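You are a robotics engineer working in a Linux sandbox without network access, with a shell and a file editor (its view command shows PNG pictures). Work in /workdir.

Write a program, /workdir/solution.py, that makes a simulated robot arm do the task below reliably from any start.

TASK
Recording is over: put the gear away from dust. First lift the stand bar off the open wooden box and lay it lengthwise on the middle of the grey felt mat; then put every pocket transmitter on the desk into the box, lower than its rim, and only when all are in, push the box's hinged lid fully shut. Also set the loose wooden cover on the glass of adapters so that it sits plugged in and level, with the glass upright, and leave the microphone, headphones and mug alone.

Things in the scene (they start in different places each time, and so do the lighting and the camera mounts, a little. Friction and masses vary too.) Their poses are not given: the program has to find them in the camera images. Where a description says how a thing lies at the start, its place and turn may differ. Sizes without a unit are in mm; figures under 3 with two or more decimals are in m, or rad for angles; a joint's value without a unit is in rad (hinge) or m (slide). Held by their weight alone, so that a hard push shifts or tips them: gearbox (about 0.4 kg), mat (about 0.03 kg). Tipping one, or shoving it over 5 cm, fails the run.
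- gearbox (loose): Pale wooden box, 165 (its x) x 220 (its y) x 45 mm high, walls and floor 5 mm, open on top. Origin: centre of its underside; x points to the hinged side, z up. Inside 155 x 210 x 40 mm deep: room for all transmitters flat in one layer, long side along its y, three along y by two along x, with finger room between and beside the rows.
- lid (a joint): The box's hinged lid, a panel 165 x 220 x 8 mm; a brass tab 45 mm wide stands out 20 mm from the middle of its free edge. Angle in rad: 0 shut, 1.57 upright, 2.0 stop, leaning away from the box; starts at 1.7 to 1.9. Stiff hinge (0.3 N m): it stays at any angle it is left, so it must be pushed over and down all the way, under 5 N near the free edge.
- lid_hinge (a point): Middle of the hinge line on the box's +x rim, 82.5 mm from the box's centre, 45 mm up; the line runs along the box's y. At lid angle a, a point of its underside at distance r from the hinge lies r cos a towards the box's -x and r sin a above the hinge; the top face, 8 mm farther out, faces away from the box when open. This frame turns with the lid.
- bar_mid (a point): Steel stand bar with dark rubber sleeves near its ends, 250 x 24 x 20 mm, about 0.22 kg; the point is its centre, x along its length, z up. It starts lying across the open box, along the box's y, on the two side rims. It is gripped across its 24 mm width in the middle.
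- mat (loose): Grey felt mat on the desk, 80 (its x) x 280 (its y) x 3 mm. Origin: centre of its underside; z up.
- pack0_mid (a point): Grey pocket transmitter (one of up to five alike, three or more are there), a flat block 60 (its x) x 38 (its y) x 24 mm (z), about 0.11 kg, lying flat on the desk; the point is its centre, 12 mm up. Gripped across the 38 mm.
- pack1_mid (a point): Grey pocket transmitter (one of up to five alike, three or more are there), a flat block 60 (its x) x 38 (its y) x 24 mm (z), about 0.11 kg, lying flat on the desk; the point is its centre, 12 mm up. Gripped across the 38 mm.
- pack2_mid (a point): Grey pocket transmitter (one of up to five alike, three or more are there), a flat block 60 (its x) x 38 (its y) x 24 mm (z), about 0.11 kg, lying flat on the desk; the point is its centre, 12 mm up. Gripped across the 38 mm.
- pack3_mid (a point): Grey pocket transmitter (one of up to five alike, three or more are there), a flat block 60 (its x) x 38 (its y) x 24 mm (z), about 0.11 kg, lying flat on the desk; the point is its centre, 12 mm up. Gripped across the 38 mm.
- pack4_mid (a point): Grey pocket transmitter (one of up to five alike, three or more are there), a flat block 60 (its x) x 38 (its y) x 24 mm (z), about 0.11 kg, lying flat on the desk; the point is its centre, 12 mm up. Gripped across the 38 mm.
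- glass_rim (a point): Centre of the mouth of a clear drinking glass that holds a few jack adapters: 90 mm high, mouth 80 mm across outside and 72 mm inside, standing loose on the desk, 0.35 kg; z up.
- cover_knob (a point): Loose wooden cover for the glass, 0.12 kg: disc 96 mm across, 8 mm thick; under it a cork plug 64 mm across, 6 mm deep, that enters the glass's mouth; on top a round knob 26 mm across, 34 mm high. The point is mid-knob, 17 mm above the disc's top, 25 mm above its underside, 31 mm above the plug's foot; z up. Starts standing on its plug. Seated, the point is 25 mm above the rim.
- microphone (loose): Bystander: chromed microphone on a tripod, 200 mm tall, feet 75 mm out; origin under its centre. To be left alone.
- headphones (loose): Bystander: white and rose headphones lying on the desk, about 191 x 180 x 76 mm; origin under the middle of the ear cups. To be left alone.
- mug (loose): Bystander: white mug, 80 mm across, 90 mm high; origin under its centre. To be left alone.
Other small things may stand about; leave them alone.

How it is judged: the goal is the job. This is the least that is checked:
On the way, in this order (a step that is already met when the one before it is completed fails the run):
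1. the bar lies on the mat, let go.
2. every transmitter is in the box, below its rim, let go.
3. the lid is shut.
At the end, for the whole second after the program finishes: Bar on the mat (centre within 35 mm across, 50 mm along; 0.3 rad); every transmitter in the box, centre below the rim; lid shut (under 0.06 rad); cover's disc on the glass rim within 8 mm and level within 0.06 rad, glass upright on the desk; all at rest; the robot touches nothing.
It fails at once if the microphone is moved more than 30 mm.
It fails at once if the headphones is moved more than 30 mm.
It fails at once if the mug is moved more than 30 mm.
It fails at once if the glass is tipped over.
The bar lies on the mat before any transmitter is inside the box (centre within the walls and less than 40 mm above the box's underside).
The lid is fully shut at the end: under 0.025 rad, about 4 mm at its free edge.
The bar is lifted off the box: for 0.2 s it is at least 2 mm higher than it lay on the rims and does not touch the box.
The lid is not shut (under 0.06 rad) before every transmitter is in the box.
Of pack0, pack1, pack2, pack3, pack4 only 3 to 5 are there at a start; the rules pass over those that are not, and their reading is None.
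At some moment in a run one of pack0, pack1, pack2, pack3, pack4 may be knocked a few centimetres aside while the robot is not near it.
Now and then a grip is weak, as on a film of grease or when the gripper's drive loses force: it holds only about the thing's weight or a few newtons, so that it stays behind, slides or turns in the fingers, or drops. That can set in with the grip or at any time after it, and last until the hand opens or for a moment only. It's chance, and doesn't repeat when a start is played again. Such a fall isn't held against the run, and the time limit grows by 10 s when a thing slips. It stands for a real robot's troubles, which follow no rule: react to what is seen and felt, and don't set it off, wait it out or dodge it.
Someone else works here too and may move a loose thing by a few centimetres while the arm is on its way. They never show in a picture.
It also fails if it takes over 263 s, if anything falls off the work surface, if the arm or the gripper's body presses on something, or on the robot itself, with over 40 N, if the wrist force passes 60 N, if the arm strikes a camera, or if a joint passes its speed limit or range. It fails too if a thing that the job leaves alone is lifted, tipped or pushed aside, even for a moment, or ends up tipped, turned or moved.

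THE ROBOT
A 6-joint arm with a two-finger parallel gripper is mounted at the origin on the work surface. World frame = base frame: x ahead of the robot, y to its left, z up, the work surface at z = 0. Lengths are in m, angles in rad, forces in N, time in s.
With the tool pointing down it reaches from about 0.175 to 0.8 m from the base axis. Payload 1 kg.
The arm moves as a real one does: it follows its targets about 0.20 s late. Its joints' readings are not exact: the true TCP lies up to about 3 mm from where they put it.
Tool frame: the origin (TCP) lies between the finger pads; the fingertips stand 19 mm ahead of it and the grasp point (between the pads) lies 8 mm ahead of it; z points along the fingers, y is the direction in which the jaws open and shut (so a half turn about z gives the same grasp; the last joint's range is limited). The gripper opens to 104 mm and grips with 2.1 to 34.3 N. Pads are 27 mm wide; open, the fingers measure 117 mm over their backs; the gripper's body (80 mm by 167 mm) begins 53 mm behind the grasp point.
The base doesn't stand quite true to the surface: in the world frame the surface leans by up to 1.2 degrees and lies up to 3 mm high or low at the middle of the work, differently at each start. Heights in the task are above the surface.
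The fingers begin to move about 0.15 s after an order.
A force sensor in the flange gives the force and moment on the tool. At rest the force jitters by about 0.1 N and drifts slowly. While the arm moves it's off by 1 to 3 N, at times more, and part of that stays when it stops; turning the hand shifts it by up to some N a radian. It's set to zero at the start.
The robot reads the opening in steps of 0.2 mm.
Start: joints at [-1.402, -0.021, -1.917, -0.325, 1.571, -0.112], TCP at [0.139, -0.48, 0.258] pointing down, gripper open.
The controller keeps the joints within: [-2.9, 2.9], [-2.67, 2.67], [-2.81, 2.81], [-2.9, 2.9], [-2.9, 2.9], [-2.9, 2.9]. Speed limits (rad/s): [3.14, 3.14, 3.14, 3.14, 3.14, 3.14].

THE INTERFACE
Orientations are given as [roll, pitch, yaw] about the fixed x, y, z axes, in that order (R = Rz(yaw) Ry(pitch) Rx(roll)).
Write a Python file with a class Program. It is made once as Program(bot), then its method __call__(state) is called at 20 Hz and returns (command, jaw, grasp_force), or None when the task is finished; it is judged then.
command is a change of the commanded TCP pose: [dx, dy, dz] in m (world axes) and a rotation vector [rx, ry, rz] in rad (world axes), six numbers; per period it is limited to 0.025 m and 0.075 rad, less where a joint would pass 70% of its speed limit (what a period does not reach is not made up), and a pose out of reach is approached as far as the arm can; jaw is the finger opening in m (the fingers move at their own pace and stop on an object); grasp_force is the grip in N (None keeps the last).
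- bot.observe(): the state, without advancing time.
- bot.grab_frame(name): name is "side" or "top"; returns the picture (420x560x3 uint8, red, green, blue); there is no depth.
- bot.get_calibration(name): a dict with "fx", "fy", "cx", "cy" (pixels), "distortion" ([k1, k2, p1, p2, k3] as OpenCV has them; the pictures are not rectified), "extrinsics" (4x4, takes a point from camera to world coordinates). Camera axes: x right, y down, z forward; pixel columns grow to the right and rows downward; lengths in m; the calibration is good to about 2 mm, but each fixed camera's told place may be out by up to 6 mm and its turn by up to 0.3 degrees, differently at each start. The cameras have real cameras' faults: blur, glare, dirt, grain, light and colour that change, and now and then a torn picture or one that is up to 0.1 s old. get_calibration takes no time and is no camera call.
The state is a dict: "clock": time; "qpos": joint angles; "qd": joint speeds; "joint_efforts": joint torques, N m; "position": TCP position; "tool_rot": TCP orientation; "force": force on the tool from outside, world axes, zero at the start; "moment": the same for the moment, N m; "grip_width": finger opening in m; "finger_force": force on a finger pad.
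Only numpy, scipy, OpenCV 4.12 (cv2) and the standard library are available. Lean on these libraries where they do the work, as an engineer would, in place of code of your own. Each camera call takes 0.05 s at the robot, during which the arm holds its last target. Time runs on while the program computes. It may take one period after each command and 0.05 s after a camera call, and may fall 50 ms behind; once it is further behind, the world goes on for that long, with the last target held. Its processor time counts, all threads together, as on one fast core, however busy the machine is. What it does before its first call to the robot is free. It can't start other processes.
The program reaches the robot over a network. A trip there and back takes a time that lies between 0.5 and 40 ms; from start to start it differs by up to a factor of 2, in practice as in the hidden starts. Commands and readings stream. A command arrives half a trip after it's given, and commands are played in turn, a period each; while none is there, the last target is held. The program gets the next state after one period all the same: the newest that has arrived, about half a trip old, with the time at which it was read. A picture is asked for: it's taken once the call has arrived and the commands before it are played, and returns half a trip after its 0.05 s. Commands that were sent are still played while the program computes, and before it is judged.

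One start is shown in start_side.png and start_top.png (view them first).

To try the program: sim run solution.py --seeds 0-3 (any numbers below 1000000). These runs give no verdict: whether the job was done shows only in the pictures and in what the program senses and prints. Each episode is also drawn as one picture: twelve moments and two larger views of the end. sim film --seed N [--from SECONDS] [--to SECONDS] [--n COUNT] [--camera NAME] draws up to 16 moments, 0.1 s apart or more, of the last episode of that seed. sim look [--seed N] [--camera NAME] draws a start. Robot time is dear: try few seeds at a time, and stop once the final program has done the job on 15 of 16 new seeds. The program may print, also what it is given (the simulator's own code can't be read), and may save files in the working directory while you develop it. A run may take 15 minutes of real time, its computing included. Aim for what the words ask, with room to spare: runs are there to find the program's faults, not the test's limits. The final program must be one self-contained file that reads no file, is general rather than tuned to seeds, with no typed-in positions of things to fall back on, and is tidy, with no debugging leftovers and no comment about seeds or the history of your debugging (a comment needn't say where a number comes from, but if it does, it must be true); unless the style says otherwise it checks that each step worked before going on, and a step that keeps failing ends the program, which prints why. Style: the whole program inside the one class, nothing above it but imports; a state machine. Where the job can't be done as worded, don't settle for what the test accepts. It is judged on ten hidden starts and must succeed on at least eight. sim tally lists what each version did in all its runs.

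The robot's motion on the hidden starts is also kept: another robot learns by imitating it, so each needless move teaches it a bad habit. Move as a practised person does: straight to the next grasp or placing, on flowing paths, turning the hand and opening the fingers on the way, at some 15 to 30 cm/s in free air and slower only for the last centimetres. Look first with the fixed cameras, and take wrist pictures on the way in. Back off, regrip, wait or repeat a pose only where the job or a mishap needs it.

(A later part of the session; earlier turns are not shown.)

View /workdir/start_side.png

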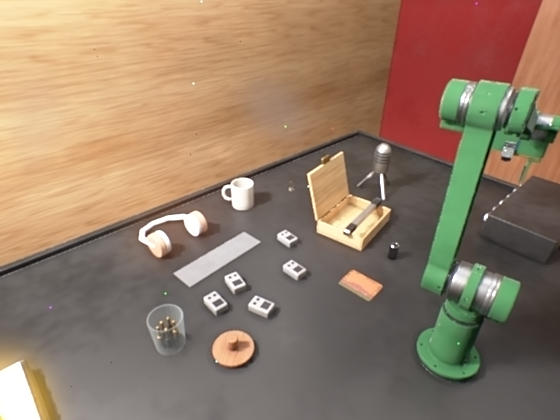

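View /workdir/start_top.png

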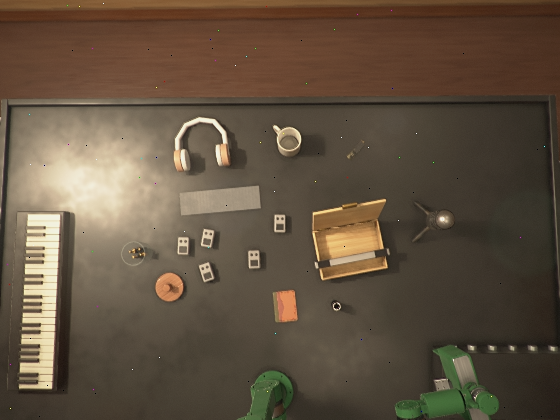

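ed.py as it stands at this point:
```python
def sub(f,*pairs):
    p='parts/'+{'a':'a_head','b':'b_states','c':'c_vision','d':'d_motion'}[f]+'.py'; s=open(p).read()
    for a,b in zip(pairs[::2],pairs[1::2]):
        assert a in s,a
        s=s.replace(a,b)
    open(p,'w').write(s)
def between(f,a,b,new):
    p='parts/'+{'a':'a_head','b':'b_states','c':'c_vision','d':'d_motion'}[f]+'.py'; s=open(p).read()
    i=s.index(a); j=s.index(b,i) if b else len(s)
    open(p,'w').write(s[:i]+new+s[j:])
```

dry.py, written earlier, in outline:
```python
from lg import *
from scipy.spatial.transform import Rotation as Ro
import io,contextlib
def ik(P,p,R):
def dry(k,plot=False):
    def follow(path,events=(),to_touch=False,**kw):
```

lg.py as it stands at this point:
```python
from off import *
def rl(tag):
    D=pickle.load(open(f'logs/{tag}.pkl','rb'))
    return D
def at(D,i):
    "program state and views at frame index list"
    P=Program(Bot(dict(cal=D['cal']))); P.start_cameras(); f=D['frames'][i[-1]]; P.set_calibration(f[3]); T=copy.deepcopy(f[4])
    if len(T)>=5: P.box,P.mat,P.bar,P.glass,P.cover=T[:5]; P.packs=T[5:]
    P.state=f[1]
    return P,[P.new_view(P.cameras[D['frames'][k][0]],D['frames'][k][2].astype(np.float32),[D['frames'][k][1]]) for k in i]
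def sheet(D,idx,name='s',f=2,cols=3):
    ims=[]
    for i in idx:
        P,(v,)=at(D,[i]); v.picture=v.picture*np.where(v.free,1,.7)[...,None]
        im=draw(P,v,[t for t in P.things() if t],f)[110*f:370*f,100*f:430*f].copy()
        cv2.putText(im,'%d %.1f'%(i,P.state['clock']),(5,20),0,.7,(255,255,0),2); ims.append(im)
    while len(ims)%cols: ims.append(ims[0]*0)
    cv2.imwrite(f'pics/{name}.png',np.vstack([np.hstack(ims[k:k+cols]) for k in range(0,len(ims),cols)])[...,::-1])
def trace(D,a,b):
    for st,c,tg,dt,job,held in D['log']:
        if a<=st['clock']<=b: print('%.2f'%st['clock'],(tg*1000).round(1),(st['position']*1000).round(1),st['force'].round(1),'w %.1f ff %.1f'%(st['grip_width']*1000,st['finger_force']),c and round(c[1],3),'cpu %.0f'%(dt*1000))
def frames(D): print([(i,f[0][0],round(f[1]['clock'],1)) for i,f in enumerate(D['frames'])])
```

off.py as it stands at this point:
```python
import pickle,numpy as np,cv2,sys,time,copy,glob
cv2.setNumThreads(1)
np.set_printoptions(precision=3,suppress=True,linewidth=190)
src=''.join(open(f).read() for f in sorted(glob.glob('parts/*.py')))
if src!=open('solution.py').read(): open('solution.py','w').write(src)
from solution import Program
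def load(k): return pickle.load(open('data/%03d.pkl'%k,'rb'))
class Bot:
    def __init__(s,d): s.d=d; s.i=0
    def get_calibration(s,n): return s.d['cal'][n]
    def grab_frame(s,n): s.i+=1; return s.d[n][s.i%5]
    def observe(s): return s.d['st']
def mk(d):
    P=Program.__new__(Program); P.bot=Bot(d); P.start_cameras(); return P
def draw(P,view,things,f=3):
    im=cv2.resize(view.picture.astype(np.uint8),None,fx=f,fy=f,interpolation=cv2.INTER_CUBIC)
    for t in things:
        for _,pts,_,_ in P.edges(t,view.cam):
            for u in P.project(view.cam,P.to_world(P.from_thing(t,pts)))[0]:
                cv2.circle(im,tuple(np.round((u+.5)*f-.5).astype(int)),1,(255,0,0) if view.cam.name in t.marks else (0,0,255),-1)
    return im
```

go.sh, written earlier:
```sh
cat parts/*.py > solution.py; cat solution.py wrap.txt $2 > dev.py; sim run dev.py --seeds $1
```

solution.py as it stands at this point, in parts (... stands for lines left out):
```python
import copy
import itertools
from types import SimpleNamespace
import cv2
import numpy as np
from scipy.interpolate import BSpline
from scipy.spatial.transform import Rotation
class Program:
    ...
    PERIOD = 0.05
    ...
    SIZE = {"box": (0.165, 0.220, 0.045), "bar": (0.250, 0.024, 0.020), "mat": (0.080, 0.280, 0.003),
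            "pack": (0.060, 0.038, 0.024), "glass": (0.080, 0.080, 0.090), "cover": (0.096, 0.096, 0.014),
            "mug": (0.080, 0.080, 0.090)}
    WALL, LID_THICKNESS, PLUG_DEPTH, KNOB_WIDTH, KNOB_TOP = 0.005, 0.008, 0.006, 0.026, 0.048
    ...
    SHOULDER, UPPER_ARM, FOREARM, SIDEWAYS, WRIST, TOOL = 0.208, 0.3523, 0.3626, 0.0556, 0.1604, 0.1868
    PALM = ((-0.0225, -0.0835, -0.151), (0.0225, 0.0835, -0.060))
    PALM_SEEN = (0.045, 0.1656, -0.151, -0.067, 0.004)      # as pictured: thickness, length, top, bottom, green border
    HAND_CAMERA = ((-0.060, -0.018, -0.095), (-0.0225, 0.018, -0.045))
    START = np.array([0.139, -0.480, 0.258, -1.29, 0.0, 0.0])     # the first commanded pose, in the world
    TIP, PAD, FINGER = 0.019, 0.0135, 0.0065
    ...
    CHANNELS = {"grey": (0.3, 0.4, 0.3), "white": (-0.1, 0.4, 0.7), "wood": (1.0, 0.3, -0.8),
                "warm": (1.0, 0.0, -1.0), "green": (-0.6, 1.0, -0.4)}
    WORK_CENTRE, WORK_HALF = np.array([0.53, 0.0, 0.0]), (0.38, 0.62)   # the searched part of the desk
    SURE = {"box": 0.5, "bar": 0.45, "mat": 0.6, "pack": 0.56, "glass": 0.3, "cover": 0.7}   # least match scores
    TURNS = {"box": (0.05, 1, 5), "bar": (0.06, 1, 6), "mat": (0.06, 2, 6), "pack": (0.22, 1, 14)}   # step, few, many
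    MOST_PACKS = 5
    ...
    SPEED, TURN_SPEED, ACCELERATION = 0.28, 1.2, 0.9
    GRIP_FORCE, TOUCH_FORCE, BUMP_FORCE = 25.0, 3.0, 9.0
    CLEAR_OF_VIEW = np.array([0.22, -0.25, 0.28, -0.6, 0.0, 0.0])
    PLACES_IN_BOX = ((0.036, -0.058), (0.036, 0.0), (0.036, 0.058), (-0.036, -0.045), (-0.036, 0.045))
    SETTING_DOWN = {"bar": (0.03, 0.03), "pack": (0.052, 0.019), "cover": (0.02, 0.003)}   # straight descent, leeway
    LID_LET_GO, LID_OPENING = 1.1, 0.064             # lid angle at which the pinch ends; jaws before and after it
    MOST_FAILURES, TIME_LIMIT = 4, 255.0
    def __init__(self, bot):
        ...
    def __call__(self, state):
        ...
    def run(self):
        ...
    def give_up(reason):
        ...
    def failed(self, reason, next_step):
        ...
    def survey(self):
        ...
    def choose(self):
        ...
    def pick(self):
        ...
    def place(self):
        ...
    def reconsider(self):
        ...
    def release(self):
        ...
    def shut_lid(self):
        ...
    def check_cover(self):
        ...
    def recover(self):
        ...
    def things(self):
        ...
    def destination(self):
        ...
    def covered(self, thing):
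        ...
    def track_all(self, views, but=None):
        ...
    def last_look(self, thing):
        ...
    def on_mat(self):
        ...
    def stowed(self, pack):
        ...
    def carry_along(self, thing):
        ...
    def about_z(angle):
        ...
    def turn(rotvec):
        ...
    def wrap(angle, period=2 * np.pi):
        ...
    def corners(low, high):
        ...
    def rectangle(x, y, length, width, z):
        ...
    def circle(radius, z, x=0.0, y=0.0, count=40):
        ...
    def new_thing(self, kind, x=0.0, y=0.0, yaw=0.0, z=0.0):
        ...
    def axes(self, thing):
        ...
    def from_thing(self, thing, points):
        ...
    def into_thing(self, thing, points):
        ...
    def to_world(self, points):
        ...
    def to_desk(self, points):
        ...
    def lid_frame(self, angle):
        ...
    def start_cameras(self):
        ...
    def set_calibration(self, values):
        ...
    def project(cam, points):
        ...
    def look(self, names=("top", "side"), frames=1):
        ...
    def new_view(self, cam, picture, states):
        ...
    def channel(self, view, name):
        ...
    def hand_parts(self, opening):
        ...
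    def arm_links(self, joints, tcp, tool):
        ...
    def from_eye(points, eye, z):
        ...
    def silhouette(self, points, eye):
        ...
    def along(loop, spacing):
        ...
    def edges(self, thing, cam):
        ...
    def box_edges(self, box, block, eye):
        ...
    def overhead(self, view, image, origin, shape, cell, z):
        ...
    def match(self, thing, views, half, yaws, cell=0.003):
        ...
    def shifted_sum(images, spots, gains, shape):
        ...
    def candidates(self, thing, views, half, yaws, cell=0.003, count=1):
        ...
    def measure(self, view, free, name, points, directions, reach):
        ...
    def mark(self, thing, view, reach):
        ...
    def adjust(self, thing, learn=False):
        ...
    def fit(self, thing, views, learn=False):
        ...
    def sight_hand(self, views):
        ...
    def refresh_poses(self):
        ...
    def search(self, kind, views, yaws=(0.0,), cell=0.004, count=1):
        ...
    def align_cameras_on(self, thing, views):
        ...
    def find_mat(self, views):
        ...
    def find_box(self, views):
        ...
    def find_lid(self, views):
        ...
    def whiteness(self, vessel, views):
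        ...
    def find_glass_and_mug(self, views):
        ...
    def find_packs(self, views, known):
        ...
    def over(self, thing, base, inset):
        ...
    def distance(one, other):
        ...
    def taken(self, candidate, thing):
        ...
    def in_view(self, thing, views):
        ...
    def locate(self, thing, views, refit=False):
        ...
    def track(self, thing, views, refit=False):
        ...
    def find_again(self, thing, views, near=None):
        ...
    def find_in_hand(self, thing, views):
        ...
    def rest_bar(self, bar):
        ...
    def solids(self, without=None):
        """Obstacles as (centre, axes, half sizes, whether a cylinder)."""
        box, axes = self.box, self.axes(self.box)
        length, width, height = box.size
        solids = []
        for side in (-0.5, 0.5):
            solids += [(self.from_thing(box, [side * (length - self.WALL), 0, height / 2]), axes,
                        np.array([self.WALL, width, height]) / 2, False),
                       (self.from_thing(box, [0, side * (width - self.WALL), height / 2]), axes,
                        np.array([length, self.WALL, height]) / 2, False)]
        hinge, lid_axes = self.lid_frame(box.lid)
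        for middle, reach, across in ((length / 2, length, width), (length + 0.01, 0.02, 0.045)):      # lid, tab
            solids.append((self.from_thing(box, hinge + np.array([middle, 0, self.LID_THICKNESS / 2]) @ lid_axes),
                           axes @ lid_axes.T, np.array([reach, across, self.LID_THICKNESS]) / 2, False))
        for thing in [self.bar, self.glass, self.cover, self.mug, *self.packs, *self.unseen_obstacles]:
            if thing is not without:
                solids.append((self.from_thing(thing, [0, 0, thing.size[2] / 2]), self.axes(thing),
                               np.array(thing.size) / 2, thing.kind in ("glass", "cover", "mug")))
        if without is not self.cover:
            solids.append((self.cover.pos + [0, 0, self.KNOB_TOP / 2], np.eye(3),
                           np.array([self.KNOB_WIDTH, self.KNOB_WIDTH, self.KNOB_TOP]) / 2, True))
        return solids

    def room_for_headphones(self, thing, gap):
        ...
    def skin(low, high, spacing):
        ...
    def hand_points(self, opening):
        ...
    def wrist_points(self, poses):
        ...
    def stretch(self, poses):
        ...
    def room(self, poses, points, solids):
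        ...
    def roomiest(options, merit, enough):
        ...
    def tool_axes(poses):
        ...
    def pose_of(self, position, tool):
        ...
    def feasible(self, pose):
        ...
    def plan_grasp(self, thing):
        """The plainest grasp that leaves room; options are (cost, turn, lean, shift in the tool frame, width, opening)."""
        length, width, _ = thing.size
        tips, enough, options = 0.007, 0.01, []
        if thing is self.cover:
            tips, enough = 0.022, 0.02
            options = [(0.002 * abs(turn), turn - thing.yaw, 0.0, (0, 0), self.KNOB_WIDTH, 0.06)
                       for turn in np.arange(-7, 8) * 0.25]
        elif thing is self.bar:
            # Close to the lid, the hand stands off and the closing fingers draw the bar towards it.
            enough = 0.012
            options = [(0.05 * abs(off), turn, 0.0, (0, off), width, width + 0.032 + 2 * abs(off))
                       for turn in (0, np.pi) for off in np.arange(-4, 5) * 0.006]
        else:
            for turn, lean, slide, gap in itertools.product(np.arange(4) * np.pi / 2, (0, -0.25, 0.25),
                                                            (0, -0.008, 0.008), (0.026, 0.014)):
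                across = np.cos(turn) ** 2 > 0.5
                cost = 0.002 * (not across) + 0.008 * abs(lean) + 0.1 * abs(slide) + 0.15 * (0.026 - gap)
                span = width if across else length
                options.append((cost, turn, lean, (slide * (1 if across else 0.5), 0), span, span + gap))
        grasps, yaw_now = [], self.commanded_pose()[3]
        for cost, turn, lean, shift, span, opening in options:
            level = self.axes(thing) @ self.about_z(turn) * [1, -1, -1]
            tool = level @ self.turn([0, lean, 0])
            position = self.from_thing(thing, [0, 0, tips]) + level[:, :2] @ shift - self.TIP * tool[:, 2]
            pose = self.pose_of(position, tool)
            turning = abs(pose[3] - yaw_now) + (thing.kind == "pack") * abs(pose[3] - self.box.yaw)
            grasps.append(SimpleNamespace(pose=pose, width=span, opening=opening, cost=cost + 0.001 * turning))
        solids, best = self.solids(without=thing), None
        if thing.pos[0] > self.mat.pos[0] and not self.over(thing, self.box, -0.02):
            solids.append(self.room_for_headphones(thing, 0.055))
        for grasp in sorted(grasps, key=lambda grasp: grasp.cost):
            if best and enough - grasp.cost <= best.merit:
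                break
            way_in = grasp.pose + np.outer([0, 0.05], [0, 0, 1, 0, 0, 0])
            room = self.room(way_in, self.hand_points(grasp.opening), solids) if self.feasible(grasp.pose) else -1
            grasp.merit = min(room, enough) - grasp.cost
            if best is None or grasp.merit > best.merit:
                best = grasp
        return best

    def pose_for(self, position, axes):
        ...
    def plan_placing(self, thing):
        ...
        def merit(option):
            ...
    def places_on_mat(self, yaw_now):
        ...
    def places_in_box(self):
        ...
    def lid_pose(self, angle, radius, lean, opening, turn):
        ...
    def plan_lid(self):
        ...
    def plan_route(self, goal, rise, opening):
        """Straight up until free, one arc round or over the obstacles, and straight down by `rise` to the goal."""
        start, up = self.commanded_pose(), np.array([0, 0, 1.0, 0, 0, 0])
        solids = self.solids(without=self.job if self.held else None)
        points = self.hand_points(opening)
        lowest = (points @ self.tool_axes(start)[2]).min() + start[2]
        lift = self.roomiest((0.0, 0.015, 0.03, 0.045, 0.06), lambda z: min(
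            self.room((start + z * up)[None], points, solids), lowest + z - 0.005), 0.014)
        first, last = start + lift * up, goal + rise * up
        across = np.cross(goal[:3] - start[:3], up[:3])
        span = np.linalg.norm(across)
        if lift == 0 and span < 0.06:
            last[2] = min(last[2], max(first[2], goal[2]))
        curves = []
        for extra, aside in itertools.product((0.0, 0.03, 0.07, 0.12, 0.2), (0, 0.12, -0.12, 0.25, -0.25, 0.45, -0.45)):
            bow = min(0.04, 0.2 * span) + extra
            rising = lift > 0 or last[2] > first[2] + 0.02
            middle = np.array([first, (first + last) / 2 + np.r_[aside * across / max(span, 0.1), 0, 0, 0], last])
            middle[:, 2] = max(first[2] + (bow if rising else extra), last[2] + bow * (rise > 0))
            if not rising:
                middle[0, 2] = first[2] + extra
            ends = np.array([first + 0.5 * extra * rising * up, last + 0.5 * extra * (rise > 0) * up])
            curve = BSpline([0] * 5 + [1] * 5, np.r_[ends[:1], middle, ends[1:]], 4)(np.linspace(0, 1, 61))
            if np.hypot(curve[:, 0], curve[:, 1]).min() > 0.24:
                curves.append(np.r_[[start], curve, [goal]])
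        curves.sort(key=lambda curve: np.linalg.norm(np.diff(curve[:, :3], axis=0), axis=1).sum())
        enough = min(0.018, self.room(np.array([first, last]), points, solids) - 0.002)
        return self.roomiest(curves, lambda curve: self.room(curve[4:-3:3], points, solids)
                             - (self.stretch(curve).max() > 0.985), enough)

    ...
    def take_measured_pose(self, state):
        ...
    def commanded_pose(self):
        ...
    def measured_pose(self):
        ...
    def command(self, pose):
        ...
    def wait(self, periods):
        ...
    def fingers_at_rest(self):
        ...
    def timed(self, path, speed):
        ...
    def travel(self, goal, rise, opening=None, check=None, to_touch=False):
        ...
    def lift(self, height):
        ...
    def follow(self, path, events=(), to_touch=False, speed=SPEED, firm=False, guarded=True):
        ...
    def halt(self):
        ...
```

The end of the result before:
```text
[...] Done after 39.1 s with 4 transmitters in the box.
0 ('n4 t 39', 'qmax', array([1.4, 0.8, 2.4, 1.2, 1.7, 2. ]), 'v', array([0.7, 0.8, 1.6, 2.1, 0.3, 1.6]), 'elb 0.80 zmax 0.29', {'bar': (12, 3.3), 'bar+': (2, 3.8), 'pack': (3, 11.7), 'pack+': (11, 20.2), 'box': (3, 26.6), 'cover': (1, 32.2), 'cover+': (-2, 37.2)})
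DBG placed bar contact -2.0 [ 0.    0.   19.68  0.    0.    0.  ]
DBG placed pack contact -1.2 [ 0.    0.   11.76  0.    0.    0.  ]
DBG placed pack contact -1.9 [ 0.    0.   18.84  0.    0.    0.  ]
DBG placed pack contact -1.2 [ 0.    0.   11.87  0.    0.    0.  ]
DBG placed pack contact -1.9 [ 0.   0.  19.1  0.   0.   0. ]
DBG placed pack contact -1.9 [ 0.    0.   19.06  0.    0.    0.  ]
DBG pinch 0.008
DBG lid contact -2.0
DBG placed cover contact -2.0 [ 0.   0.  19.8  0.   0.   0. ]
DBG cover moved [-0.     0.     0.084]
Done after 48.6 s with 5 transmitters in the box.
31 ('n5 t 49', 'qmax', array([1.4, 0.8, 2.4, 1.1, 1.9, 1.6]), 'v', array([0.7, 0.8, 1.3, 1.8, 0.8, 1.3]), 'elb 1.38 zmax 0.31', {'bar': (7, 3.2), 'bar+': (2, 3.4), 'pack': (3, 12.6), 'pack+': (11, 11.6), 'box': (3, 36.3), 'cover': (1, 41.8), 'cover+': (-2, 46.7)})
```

```bash
cd /workdir; python3 - <<'E'
from ed import *
sub('d','''                curves.append(np.r_[[start], curve, [goal]])''','''                legs = np.linspace(first, ends[0], 7)[:-1], np.linspace(ends[1], last, 7)[1:]
                curves.append(np.r_[[start], legs[0], curve, legs[1], [goal]])''',
'''        return self.roomiest(curves, lambda curve: self.room(curve[4:-3:3], points, solids)
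                             - (self.stretch(curve).max() > 0.985), enough)''','''
        def merit(curve):
            stretch = self.stretch(curve)
            return self.room(curve[4:-3:3], points, solids) if 0.2 < stretch.min() and stretch.max() < 0.985 else -1
        self.dbg = (enough, [(round(merit(c) * 1000), round(c[:, 2].max(), 2)) for c in curves])
        route = self.roomiest(curves, merit, enough)
        return route[np.r_[True, np.abs(np.diff(route, axis=0)).max(1) > 1e-7]]''')
E
python3 - <<'E' | grep -v DBG
import dry,numpy as np
from lg import *
f=Program.plan_route
def pr(s,g,r,o):
    p=f(s,g,r,o); print(s.job.kind,bool(s.held),p[0],g,round(s.dbg[0]*1000),[(a,float(b)) for a,b in s.dbg[1][:1 if s.dbg[1][0][0]>=s.dbg[0]*1000 else 22]]); return p
Program.plan_route=pr
r=dry.dry(14)
d=load(31); P=Program(Bot(d)); P.state=d['st']; next(P.survey()); g=P.plan_grasp(P.bar); print(P.into_thing(P.box,P.bar.pos),P.box.lid,P.into_thing(P.box,g.pose[:3]),g.merit,P.bar.yaw-P.box.yaw)
E
```

```text
bar False [ 0.142 -0.482  0.258 -1.29   0.012 -0.007] [ 0.564 -0.169  0.071 -1.395  0.     0.   ] 17 [(19, 0.26)]
bar True [ 0.564 -0.169  0.071 -1.395  0.     0.   ] [ 0.634  0.215  0.031 -1.656  0.     0.2  ] 13 [(-4, 0.12), (-4, 0.12), (15, 0.12), (-3, 0.15), (-4, 0.12), (15, 0.12), (-4, 0.15), (17, 0.15), (-4, 0.15), (17, 0.15), (16, 0.19), (-4, 0.19), (18, 0.19), (-4, 0.12), (15, 0.12), (-4, 0.19), (18, 0.19), (-3, 0.15), (17, 0.15), (20, 0.23), (-2, 0.23), (20, 0.23)]
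pack False [ 0.634  0.215  0.03  -1.656  0.     0.2  ] [ 0.536  0.022  0.026 -0.1    0.     0.   ] 18 [(24, 0.1)]
pack True [ 0.536  0.022  0.026 -0.1    0.     0.   ] [ 0.611 -0.221  0.031  0.15   0.    -0.   ] 15 [(17, 0.12)]
pack False [ 0.611 -0.221  0.03   0.15   0.    -0.   ] [ 0.443  0.042  0.026 -0.404  0.     0.   ] 12 [(14, 0.11)]
pack True [ 0.443  0.042  0.026 -0.404  0.     0.   ] [ 0.603 -0.163  0.031  0.15   0.    -0.   ] 15 [(17, 0.12)]
pack False [ 0.603 -0.163  0.03   0.15   0.    -0.   ] [0.471 0.149 0.026 0.411 0.    0.   ] 18 [(26, 0.11)]
pack True [0.471 0.149 0.026 0.411 0.    0.   ] [ 0.594 -0.106  0.031  0.15   0.    -0.   ] 15 [(17, 0.12)]
pack False [ 0.594 -0.106  0.03   0.15   0.    -0.   ] [ 0.419  0.277  0.026 -0.153  0.     0.   ] 12 [(14, 0.11)]
pack True [ 0.419  0.277  0.026 -0.153  0.     0.   ] [ 0.538 -0.219  0.031  0.15   0.    -0.   ] 15 [(17, 0.12)]
pack False [ 0.538 -0.219  0.03   0.15   0.    -0.   ] [0.644 0.017 0.025 0.468 0.25  0.   ] 9 [(-4, 0.1), (-4, 0.1), (-4, 0.1), (-4, 0.13), (-4, 0.13), (-2, 0.13), (-4, 0.1), (1, 0.1), (-4, 0.16), (-4, 0.13), (-2, 0.13), (-4, 0.16), (-2, 0.16), (-4, 0.16), (-3, 0.16), (-17, 0.1), (-4, 0.1), (1, 0.21), (-4, 0.21), (0, 0.21), (-4, 0.13), (0, 0.13)]
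pack True [ 0.644  0.017  0.026  0.468  0.25  -0.   ] [ 0.537 -0.128  0.031  0.15   0.25  -0.   ] 10 [(-4, 0.11), (-4, 0.11), (-4, 0.11), (-4, 0.14), (-4, 0.14), (-4, 0.14), (-4, 0.11), (-1, 0.11), (-3, 0.18), (-4, 0.14), (0, 0.14), (-3, 0.18), (-4, 0.18), (-4, 0.18), (-4, 0.18), (0, 0.23), (-10, 0.11), (-4, 0.11), (-2, 0.23), (0, 0.23), (-4, 0.14), (-4, 0.14)]
box False [ 0.537 -0.128  0.03   0.15   0.25   0.   ] [ 0.679 -0.152  0.206 -1.421  0.    -0.163] 14 [(16, 0.29)]
cover False [ 0.474 -0.183  0.071 -1.421  0.    -0.   ] [0.407 0.474 0.041 0.    0.    0.   ] 17 [(19, 0.13)]
cover True [ 0.407  0.474  0.041 -0.     0.     0.   ] [ 0.501  0.4    0.125  0.     0.    -0.   ] 12 [(14, 0.16)]
cover False [ 0.501  0.4    0.124 -0.     0.    -0.   ] [ 0.422  0.337  0.204 -0.     0.    -0.   ] 18 [(21, 0.2)]
Done after 46.6 s with 5 transmitters in the box.
[-0.035 -0.005  0.045] 1.78096709835484 [-0.053 -0.005  0.071] 0.010931647056534327 1.551130469337213
```

```bash
cd /workdir; python3 - <<'E'
from ed import *
between('d','        curves = []\n','        curves.sort(','''        basis = BSpline([0] * 5 + [1] * 5, np.eye(5), 4)(np.linspace(0, 1, 61))
        swerves = [np.zeros(3)] + [size * np.array(shape) for size in (0.12, -0.12, 0.25, -0.25, 0.45, -0.45)
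                                   for shape in ((0, 1, 0), (0.5, 0.7, 0), (0, 0.7, 0.5))]
        rising, curves = lift > 0 or last[2] > first[2] + 0.02, []
        for extra, swerve in itertools.product((0.0, 0.03, 0.07, 0.12, 0.2), swerves):
            bow = min(0.04, 0.2 * span) + extra
            middle = np.array([first, (first + last) / 2, last])
            middle[:, :3] += np.outer(swerve, across / max(span, 0.1))
            middle[:, 2] = max(first[2] + (bow if rising else extra), last[2] + bow * (rise > 0))
            if not rising:
                middle[0, 2] = first[2] + extra
            ends = np.array([first + 0.5 * extra * rising * up, last + 0.5 * extra * (rise > 0) * up])
            curve = basis @ np.r_[ends[:1], middle, ends[1:]]
            if np.hypot(curve[:, 0], curve[:, 1]).min() > 0.24:
                legs = np.linspace(first, ends[0], 7)[:-1], np.linspace(ends[1], last, 7)[1:]
                curves.append(np.r_[[start], legs[0], curve, legs[1], [goal]])
''')
sub('d',"        self.dbg = (enough, [(round(merit(c) * 1000), round(c[:, 2].max(), 2)) for c in curves])\n","",
"        return route[np.r_","        if merit(route) < enough: print('DBG route', round(merit(route) * 1000), round(enough * 1000))\n        return route[np.r_",
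'np.outer([0, 0.05], [0, 0, 1, 0, 0, 0])','np.outer([0, 0.05, 0.1, 0.15], [0, 0, 1, 0, 0, 0])','            enough = 0.012\n','            enough = 0.0065\n',
'np.array([reach, across, self.LID_THICKNESS]) / 2, False))','np.array([reach, across, self.LID_THICKNESS + 0.01]) / 2, False))',
'# lid, tab','# lid and tab, padded')
E
export OMP_NUM_THREADS=1 OPENBLAS_NUM_THREADS=1; python3 -c "import off"
for i in 0 12 24 36; do python3 dry.py $i $((i+12)) > dry$i.txt 2>&1 & done; wait; cat dry0.txt dry12.txt dry24.txt dry36.txt | sed "s/qmax.*zmax//; s/'cover'.*}//" 
cat > inj.txt <<'E'

class Program(Program):
    """drops things at chosen moments by opening the fingers briefly"""
    def inject(s, st, c):
        if not hasattr(s,'plan'):
            s.plan=list(PLANS[int(abs(s.cal['top']['extrinsics'][0,3])*1e7)%len(PLANS)]); s.n=0; s.op=0; s.h=None; print('plan',s.plan)
        if s.held is not s.h: s.h=s.held; s.n=0
        s.n+=1
        if s.plan and s.held and s.job.kind==s.plan[0][0] and s.n==s.plan[0][1]:
            s.op=4; s.w=s.held.width; print('INJECT',round(st['clock'],1),s.plan.pop(0))
        if s.op: s.op-=1; return c[0],s.w+.006,c[2]
        return c
PLANS=[[('bar',12),('pack',25),('cover',16)],[('bar',24),('pack',3),('pack',16)],[('pack',20),('pack',33),('cover',3)]]
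E
sh go.sh 9-12 inj.txt
```

```text
0 n4 t 39  0.29 {'bar': (7, 3.3), 'bar+': (2, 3.8), 'pack': (3, 11.8), 'pack+': (11, 25.8), 'box': (3, 26.8),  []
1 n3 t 34  0.29 {'bar': (25, 3.4), 'bar+': (2, 3.7), 'pack': (3, 12.0), 'pack+': (11, 11.0), 'box': (3, 21.7),  []
2 n4 t 39  0.29 {'bar': (8, 3.6), 'bar+': (2, 3.6), 'pack': (3, 11.8), 'pack+': (11, 11.3), 'box': (3, 26.5),  []
3 n3 t 36  0.29 {'bar': (14, 3.2), 'bar+': (2, 3.6), 'pack': (3, 11.6), 'pack+': (11, 10.6), 'box': (3, 23.6),  []
4 n4 t 39  0.29 {'bar': (11, 3.3), 'bar+': (2, 3.7), 'pack': (3, 11.3), 'pack+': (11, 15.5), 'box': (3, 26.8),  []
5 n3 t 34  0.28 {'bar': (13, 3.2), 'bar+': (2, 3.5), 'pack': (3, 11.6), 'pack+': (11, 16.2), 'box': (3, 22.3),  []
6 n5 t 48  0.29 {'bar': (9, 3.0), 'bar+': (2, 3.6), 'pack': (3, 11.7), 'pack+': (11, 10.7), 'box': (3, 34.9),  []
7 n4 t 40  0.29 {'bar': (23, 3.5), 'bar+': (2, 3.8), 'pack': (3, 11.4), 'pack+': (11, 10.8), 'box': (3, 27.6),  []
8 n3 t 36  0.28 {'bar': (11, 3.2), 'bar+': (2, 3.2), 'pack': (3, 11.9), 'pack+': (11, 10.9), 'box': (3, 23.6),  []
9 n4 t 41  0.29 {'bar': (10, 3.5), 'bar+': (2, 3.6), 'pack': (3, 12.4), 'pack+': (11, 12.3), 'box': (3, 28.2),  []
10 n4 t 42  0.29 {'bar': (23, 3.5), 'bar+': (2, 3.6), 'pack': (3, 11.3), 'pack+': (11, 10.6), 'box': (3, 29.9),  []
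11 n3 t 39  0.29 {'bar': (16, 2.4), 'bar+': (2, 2.8), 'pack': (3, 11.3), 'pack+': (11, 17.4), 'box': (3, 25.7),  []
12 n5 t 48  0.29 {'bar': (24, 2.8), 'bar+': (2, 3.2), 'pack': (3, 12.0), 'pack+': (11, 11.0), 'box': (3, 35.4),  []
13 n5 t 50  0.29 {'bar': (14, 2.9), 'bar+': (2, 3.1), 'pack': (3, 11.3), 'pack+': (11, 16.0), 'box': (3, 36.5),  []
14 n5 t 45  0.29 {'bar': (8, 3.7), 'bar+': (2, 3.7), 'pack': (3, 11.7), 'pack+': (11, 15.6), 'box': (3, 32.8),  []
15 n3 t 35  0.28 {'bar': (13, 2.8), 'bar+': (2, 3.3), 'pack': (3, 11.7), 'pack+': (11, 10.7), 'box': (3, 23.0),  []
16 n3 t 38  0.28 {'bar': (15, 3.0), 'bar+': (3, 3.4), 'pack': (3, 13.0), 'pack+': (11, 19.1), 'box': (3, 25.5),  []
17 n4 t 40  0.29 {'bar': (21, 3.3), 'bar+': (2, 3.6), 'pack': (3, 10.8), 'pack+': (11, 27.6), 'box': (3, 27.8),  []
18 n3 t 37  0.28 {'bar': (11, 3.5), 'bar+': (2, 3.5), 'pack': (3, 12.0), 'pack+': (11, 11.9), 'box': (3, 24.8),  []
19 n4 t 38  0.29 {'bar': (23, 3.8), 'bar+': (2, 3.9), 'pack': (3, 11.7), 'pack+': (11, 25.2), 'box': (3, 26.2),  []
20 n4 t 40  0.28 {'bar': (25, 3.4), 'bar+': (2, 3.4), 'pack': (3, 11.4), 'pack+': (11, 22.7), 'box': (3, 27.7),  []
21 n5 t 45  0.29 {'bar': (12, 3.3), 'bar+': (2, 3.4), 'pack': (3, 11.1), 'pack+': (11, 31.0), 'box': (3, 33.2),  []
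22 n3 t 36  0.28 {'bar': (25, 3.3), 'bar+': (2, 3.3), 'pack': (3, 12.3), 'pack+': (11, 12.1), 'box': (3, 23.3),  []
23 n4 t 43  0.29 {'bar': (12, 3.3), 'bar+': (2, 3.3), 'pack': (3, 12.0), 'pack+': (11, 11.0), 'box': (3, 30.9),  []
24 n5 t 50  0.29 {'bar': (8, 3.0), 'bar+': (2, 3.6), 'pack': (3, 11.1), 'pack+': (11, 28.3), 'box': (3, 36.6),  []
25 n5 t 49  0.29 {'bar': (19, 3.1), 'bar+': (3, 3.2), 'pack': (3, 11.0), 'pack+': (11, 10.3), 'box': (3, 35.9),  []
26 n4 t 43  0.29 {'bar': (12, 3.7), 'bar+': (2, 3.7), 'pack': (3, 12.0), 'pack+': (11, 22.8), 'box': (3, 30.4),  []
27 n5 t 45  0.29 {'bar': (15, 3.8), 'bar+': (2, 3.9), 'pack': (3, 11.7), 'pack+': (11, 11.4), 'box': (3, 32.5),  []
28 n4 t 41  0.29 {'bar': (6, 2.6), 'bar+': (2, 3.0), 'pack': (3, 11.3), 'pack+': (11, 10.3), 'box': (3, 28.3),  []
29 n3 t 35  0.28 {'bar': (20, 3.1), 'bar+': (2, 3.1), 'pack': (3, 11.0), 'pack+': (11, 10.0), 'box': (3, 21.7),  []
30 n4 t 40  0.29 {'bar': (28, 2.8), 'bar+': (2, 3.2), 'pack': (3, 11.2), 'pack+': (11, 10.6), 'box': (3, 28.1),  []
31 n5 t 48  0.29 {'bar': (11, 3.1), 'bar+': (2, 3.3), 'pack': (3, 11.9), 'pack+': (11, 10.9), 'box': (3, 35.2),  []
32 n3 t 38  0.29 {'bar': (10, 2.7), 'bar+': (2, 3.2), 'pack': (3, 11.9), 'pack+': (11, 10.9), 'box': (3, 25.3),  ['DBG route 14 18']
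33 n3 t 36  0.28 {'bar': (20, 3.2), 'bar+': (3, 3.3), 'pack': (3, 11.4), 'pack+': (12, 22.8), 'box': (3, 22.9),  []
34 n5 t 46  0.29 {'bar': (14, 2.8), 'bar+': (2, 3.2), 'pack': (3, 11.7), 'pack+': (11, 33.4), 'box': (3, 33.5),  []
35 n4 t 42  0.29 {'bar': (25, 3.0), 'bar+': (2, 3.0), 'pack': (3, 11.4), 'pack+': (11, 10.5), 'box': (3, 28.9),  []
36 n5 t 46  0.29 {'bar': (18, 3.1), 'bar+': (2, 3.5), 'pack': (3, 11.5), 'pack+': (11, 10.5), 'box': (3, 33.5),  []
37 n3 t 38  0.29 {'bar': (14, 2.6), 'bar+': (2, 3.1), 'pack': (2, 20.8), 'pack+': (10, 22.3), 'box': (3, 25.3),  ['DBG route 13 18']
38 n5 t 46  0.29 {'bar': (16, 3.7), 'bar+': (2, 3.7), 'pack': (3, 11.5), 'pack+': (11, 26.8), 'box': (3, 33.5),  []
39 n3 t 37  0.28 {'bar': (12, 3.0), 'bar+': (2, 3.4), 'pack': (3, 11.1), 'pack+': (12, 23.9), 'box': (3, 24.1),  []
40 n4 t 42  0.29 {'bar': (8, 3.1), 'bar+': (2, 3.1), 'pack': (3, 11.6), 'pack+': (11, 17.3), 'box': (3, 29.8),  []
41 n5 t 49  0.29 {'bar': (24, 2.5), 'bar+': (2, 3.0), 'pack': (3, 11.5), 'pack+': (11, 10.5), 'box': (3, 36.3),  []
42 n4 t 43  0.29 {'bar': (13, 6.1), 'bar+': (2, 3.4), 'pack': (3, 11.4), 'pack+': (11, 10.4), 'box': (3, 29.5),  []
43 n4 t 41  0.29 {'bar': (21, 2.7), 'bar+': (2, 3.2), 'pack': (-1, 24.7), 'pack+': (8, 26.3), 'box': (3, 29.0),  []
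44 n4 t 41  0.29 {'bar': (7, 3.5), 'bar+': (2, 3.6), 'pack': (3, 11.1), 'pack+': (11, 10.1), 'box': (3, 28.6),  []
45 n4 t 39  0.29 {'bar': (21, 2.9), 'bar+': (2, 3.3), 'pack': (3, 11.8), 'pack+': (11, 10.8), 'box': (3, 27.6),  []
46 n3 t 39  0.28 {'bar': (8, 2.7), 'bar+': (3, 3.2), 'pack': (3, 12.1), 'pack+': (11, 17.9), 'box': (3, 26.6),  []
47 n3 t 37  0.28 {'bar': (18, 3.0), 'bar+': (2, 3.1), 'pack': (3, 11.3), 'pack+': (12, 23.7), 'box': (3, 23.8),  []
seed 9: stopped at 68.38 s: the program stopped with an error, or used up its computing time (68.38 s, 3.18 s of it while the program computed)
  peaks (forces smoothed over 0.04 s; joint_speed as a share of its limit): {'wrist_N': 9.77, 'joint_speed': 0.52}; upsets: ['mat was moved 22 mm at 9.6 s', 'pack3 knocked at 38.1 s']
  printed:
    Traceback (most recent call last):
      File "/workdir/dev.py", line 1327, in __call__
        pickle.dump(dict(log=s.log,frames=s.frames,cal=s.cal,hands=s.hands,end=s.snap(),calib=s.calibration),open('logs/%s.pkl'%tag,'wb'))
        ~~~~~~~~~~~^^^^^^^^^^^^^^^^^^^^^^^^^^^^^^^^^^^^^^^^^^^^^^^^^^^^^^^^^^^^^^^^^^^^^^^^^^^^^^^^^^^^^^^^^^^^^^^^^^^^^^^^^^^^^^^^^^^^^^^
    OSError: [Errno 27] File too large
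    plan [('bar', 12), ('pack', 25), ('cover', 16)]
    INJECT 4.5 ('bar', 12)
    5.0 s, bar: it slipped out of the fingers
    DBG again 0.5653414130210876 True (0.25, 0.024, 0.02) [ 0.501 -0.186  0.003] 1.81
    DBG look 6.7 bar moved
    DBG look 10.1 mat moved
    DBG all 10.1 [('mat', 'moved', [0.666, 0.1, 0.0])]
    DBG placed bar contact 2.1 [-1.95 -0.34  6.86 -0.1   0.12 -0.  ]
    INJECT 16.1 ('pack', 25)
    16.6 s, pack: it slipped out of the fingers
    DBG again 0.6978418827056885 False (0.06, 0.024, 0.038) [ 0.589 -0.133  0.   ] 0.1
    DBG again 0.8175019025802612 True (0.06, 0.038, 0.024) [ 0.562 -0.085  0.   ] 5.76
    24.6 s, pack: it slipped out of the fingers
    DBG placed pack contact -1.8 [-1.47  1.08  5.54  0.21  0.32 -0.01]
    DBG placed pack contact -2.2 [-2.06  0.88  6.51  0.23  0.44 -0.01]
    DBG all 39.3 [('pack', 'moved', [0.51, -0.041, 0.0])]
    DBG placed pack contact -2.4 [-1.12  0.76  4.97  0.14  0.34 -0.01]
    DBG all 42.7 [('pack', 'moved', [0.584, -0.294, 0.005])]
    DBG placed pack contact -1.4 [-2.52  1.62  9.94  0.41  0.49  0.01]
    DBG pinch 0.007821
    DBG lid contact -1.9
    INJECT 59.2 ('cover', 16)
    59.7 s, cover: it slipped out of the fingers
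    DBG again 0.9937302470207214 True (0.096, 0.096, 0.014) [0.557 0.401 0.012] -0.18
    DBG look 63.5 glass moved
    DBG placed cover contact 16.6 [-1.2  -1.04 11.31 -0.35  0.22 -0.05]
    64.4 s, cover: setting down ended 17 mm high (contact)
    DBG reconsider True [ 0.0108 -0.0038 -0.01  ]
    DBG placed cover contact 1.2 [-1.53 -0.72  4.87 -0.21  0.23 -0.01]
    DBG cover moved [0.0007 0.0002 0.084 ]
    Done after 68.1 s with 4 transmitters in the box.
    log 1530
seed 10: stopped at 88.60 s: the program stopped with an error, or used up its computing time (88.6 s, 4.03 s of it while the program computed)
  peaks (forces smoothed over 0.04 s; joint_speed as a share of its limit): {'wrist_N': 9.75, 'joint_speed': 0.58}; upsets: ['pack2 knocked at 15.7 s']
  printed:
    Traceback (most recent call last):
      File "/workdir/dev.py", line 1327, in __call__
        pickle.dump(dict(log=s.log,frames=s.frames,cal=s.cal,hands=s.hands,end=s.snap(),calib=s.calibration),open('logs/%s.pkl'%tag,'wb'))
        ~~~~~~~~~~~^^^^^^^^^^^^^^^^^^^^^^^^^^^^^^^^^^^^^^^^^^^^^^^^^^^^^^^^^^^^^^^^^^^^^^^^^^^^^^^^^^^^^^^^^^^^^^^^^^^^^^^^^^^^^^^^^^^^^^^
    OSError: [Errno 27] File too large
    plan [('bar', 12), ('pack', 25), ('cover', 16)]
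    INJECT 4.5 ('bar', 12)
    5.0 s, bar: it slipped out of the fingers
    DBG again 0.489384263753891 True (0.25, 0.024, 0.02) [ 0.609 -0.085  0.003] 1.68
    DBG again 0.6335752010345459 True (0.25, 0.024, 0.02) [ 0.591 -0.22   0.003] 1.49
    DBG look 11.7 bar same
    DBG placed bar contact 0.3 [-0.5  -0.45  3.93 -0.38 -0.04 -0.02]
    DBG all 16.0 [('pack', 'moved', [0.408, 0.212, 0.0])]
    INJECT 20.4 ('pack', 25)
    20.9 s, pack: it slipped out of the fingers
    DBG again 0.7639934420585632 False (0.06, 0.024, 0.038) [ 0.595 -0.352  0.017] 2.62
    DBG again 0.6642903089523315 True (0.06, 0.038, 0.024) [ 0.566 -0.32   0.005] 5.86
    DBG all 28.8 [('bar', 'moved', [0.667, 0.094, 0.003])]
    DBG placed pack contact -7.4 [-1.21  0.26  6.38  0.2   0.11 -0.  ]
    DBG placed pack contact -2.4 [-1.14  1.71  7.17  0.22  0.42 -0.02]
    DBG placed pack contact 4.2 [-1.99  0.77 11.22  0.28  0.72 -0.  ]
    DBG pinch 0.008058
    DBG lid contact -0.3
    INJECT 57.0 ('cover', 16)
    57.6 s, cover: it slipped out of the fingers
    DBG again 0.659180760383606 True (0.096, 0.096, 0.014) [0.457 0.344 0.024] 0.13
    DBG again 0.7781960368156433 True (0.096, 0.096, 0.014) [ 0.276 -0.039  0.   ] 0.13
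    DBG route -1000 15
    67.0 s, cover: the fingers closed to 0 mm
    DBG route -1000 18
    DBG route -1000 15
    74.7 s, cover: the fingers closed to 0 mm
    DBG route -1000 18
    DBG route -1000 15
    81.6 s, cover: the fingers closed to 0 mm
    DBG route -1000 18
    DBG route -1000 15
    88.6 s, cover: the fingers closed to 0 mm
    Stopped: the work on the cover keeps failing
    log 8935
seed 11: ran (54.63 s, 1.61 s of it while the program computed)
  peaks (forces smoothed over 0.04 s; joint_speed as a share of its limit): {'wrist_N': 10.07, 'joint_speed': 0.5}; upsets: ['pack4 knocked at 22.5 s']
  printed:
    plan [('pack', 20), ('pack', 33), ('cover', 3)]
    DBG look 5.0 mat same
    DBG placed bar contact 1.3 [-1.88 -0.05  5.65 -0.05  0.12 -0.01]
    DBG all 6.5 [('mat', 'moved', [0.648, 0.01, 0.0])]
    INJECT 10.3 ('pack', 20)
    10.8 s, pack: it slipped out of the fingers
    DBG again 0.752532958984375 True (0.06, 0.038, 0.024) [ 0.443 -0.198  0.   ] 6.02
    INJECT 15.3 ('pack', 33)
    DBG placed pack contact 1.3 [-2.280e+00  2.210e+00  1.108e+01  6.100e-01  5.000e-01  1.000e-02]
    DBG placed pack contact -2.1 [-2.17  1.83  8.16  0.47  0.44  0.  ]
    DBG all 23.3 [('pack', 'moved', [0.669, 0.249, 0.0])]
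    28.1 s, pack: it slipped out of the fingers
    DBG look 33.2 box same
    DBG placed pack contact -2.7 [-1.85  1.17  5.88  0.34  0.37  0.01]
    DBG pinch 0.007821
    DBG lid contact -3.7
    DBG all 45.6 [('box', 'moved', [0.378, -0.352, 0.0])]
    INJECT 46.0 ('cover', 3)
    46.5 s, cover: it slipped out of the fingers
    DBG all 46.9 [('box', 'moved', [0.378, -0.352, 0.0])]
    DBG placed cover contact -0.3 [-2.02 -0.33  4.73 -0.2   0.28 -0.01]
    DBG cover moved [0.0025 0.0003 0.084 ]
    Done after 52.9 s with 3 transmitters in the box.
    log 0596
seed 12: ran (70.03 s, 3.16 s of it while the program computed)
  peaks (forces smoothed over 0.04 s; joint_speed as a share of its limit): {'wrist_N': 10.03, 'joint_speed': 0.55}; upsets: ['pack1 knocked at 14.6 s']
  printed:
    plan [('pack', 20), ('pack', 33), ('cover', 3)]
    DBG look 2.5 bar missing
    2.5 s, bar: could not reach around it (missing)
    DBG again 0.5755447149276733 True (0.25, 0.024, 0.02) [ 0.454 -0.328  0.   ] 1.41
    DBG look 4.5 bar moved
    DBG placed bar contact 2.2 [-1.72 -0.49  5.94 -0.12  0.12 -0.01]
    DBG all 9.4 [('mat', 'moved', [0.703, 0.045, 0.0])]
    DBG all 12.2 [('bar', 'moved', [0.692, 0.045, 0.003])]
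    INJECT 13.5 ('pack', 20)
    14.0 s, pack: it slipped out of the fingers
    DBG again 0.8600837588310242 True (0.06, 0.038, 0.024) [ 0.562 -0.051  0.   ] -0.16
    DBG all 14.5 [('bar', 'moved', [0.687, 0.045, 0.003])]
    DBG all 16.9 [('bar', 'moved', [0.691, 0.045, 0.003]), ('pack', 'moved', [0.543, 0.149, 0.0])]
    INJECT 18.9 ('pack', 33)
    19.4 s, pack: it slipped out of the fingers
    DBG again 0.7637496590614319 True (0.06, 0.038, 0.024) [ 0.521 -0.414  0.   ] 6.18
    DBG placed pack contact -1.8 [-1.53  1.72  7.03  0.33  0.48 -0.01]
    DBG all 32.5 [('bar', 'moved', [0.693, 0.045, 0.003])]
    DBG placed pack contact -1.9 [-2.31  1.1   7.82  0.34  0.56  0.  ]
    DBG all 35.5 [('bar', 'moved', [0.685, 0.045, 0.003])]
    DBG all 38.8 [('bar', 'moved', [0.692, 0.045, 0.003])]
    DBG placed pack contact -2.5 [-1.96  1.19  9.47  0.47  0.37  0.05]
    DBG all 42.4 [('bar', 'moved', [0.683, 0.046, 0.003])]
    DBG all 45.9 [('bar', 'moved', [0.701, 0.045, 0.003])]
    DBG placed pack contact -3.5 [-2.46  2.07  9.52  0.56  0.57 -0.  ]
    DBG all 50.0 [('bar', 'moved', [0.682, 0.047, 0.003])]
    DBG pinch 0.007821
    DBG lid contact -1.7
    DBG all 60.8 [('box', 'moved', [0.5, -0.326, 0.0]), ('bar', 'moved', [0.7, 0.045, 0.003])]
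    INJECT 61.1 ('cover', 3)
    61.6 s, cover: it slipped out of the fingers
    DBG all 62.1 [('bar', 'moved', [0.683, 0.046, 0.003])]
    DBG all 64.2 [('bar', 'moved', [0.701, 0.045, 0.003])]
    DBG placed cover contact -0.7 [-2.16 -0.53  5.31 -0.18  0.29  0.  ]
    DBG cover moved [0.0027 0.0006 0.084 ]
    Done after 68.3 s with 5 transmitters in the box.
    log 3642
seed 9 drawn, picture: /workdir/pics/film_61_9.png
seed 10 drawn, picture: /workdir/pics/film_61_10.png
seed 11 drawn, picture: /workdir/pics/film_61_11.png
seed 12 drawn, picture: /workdir/pics/film_61_12.png
4 run
```

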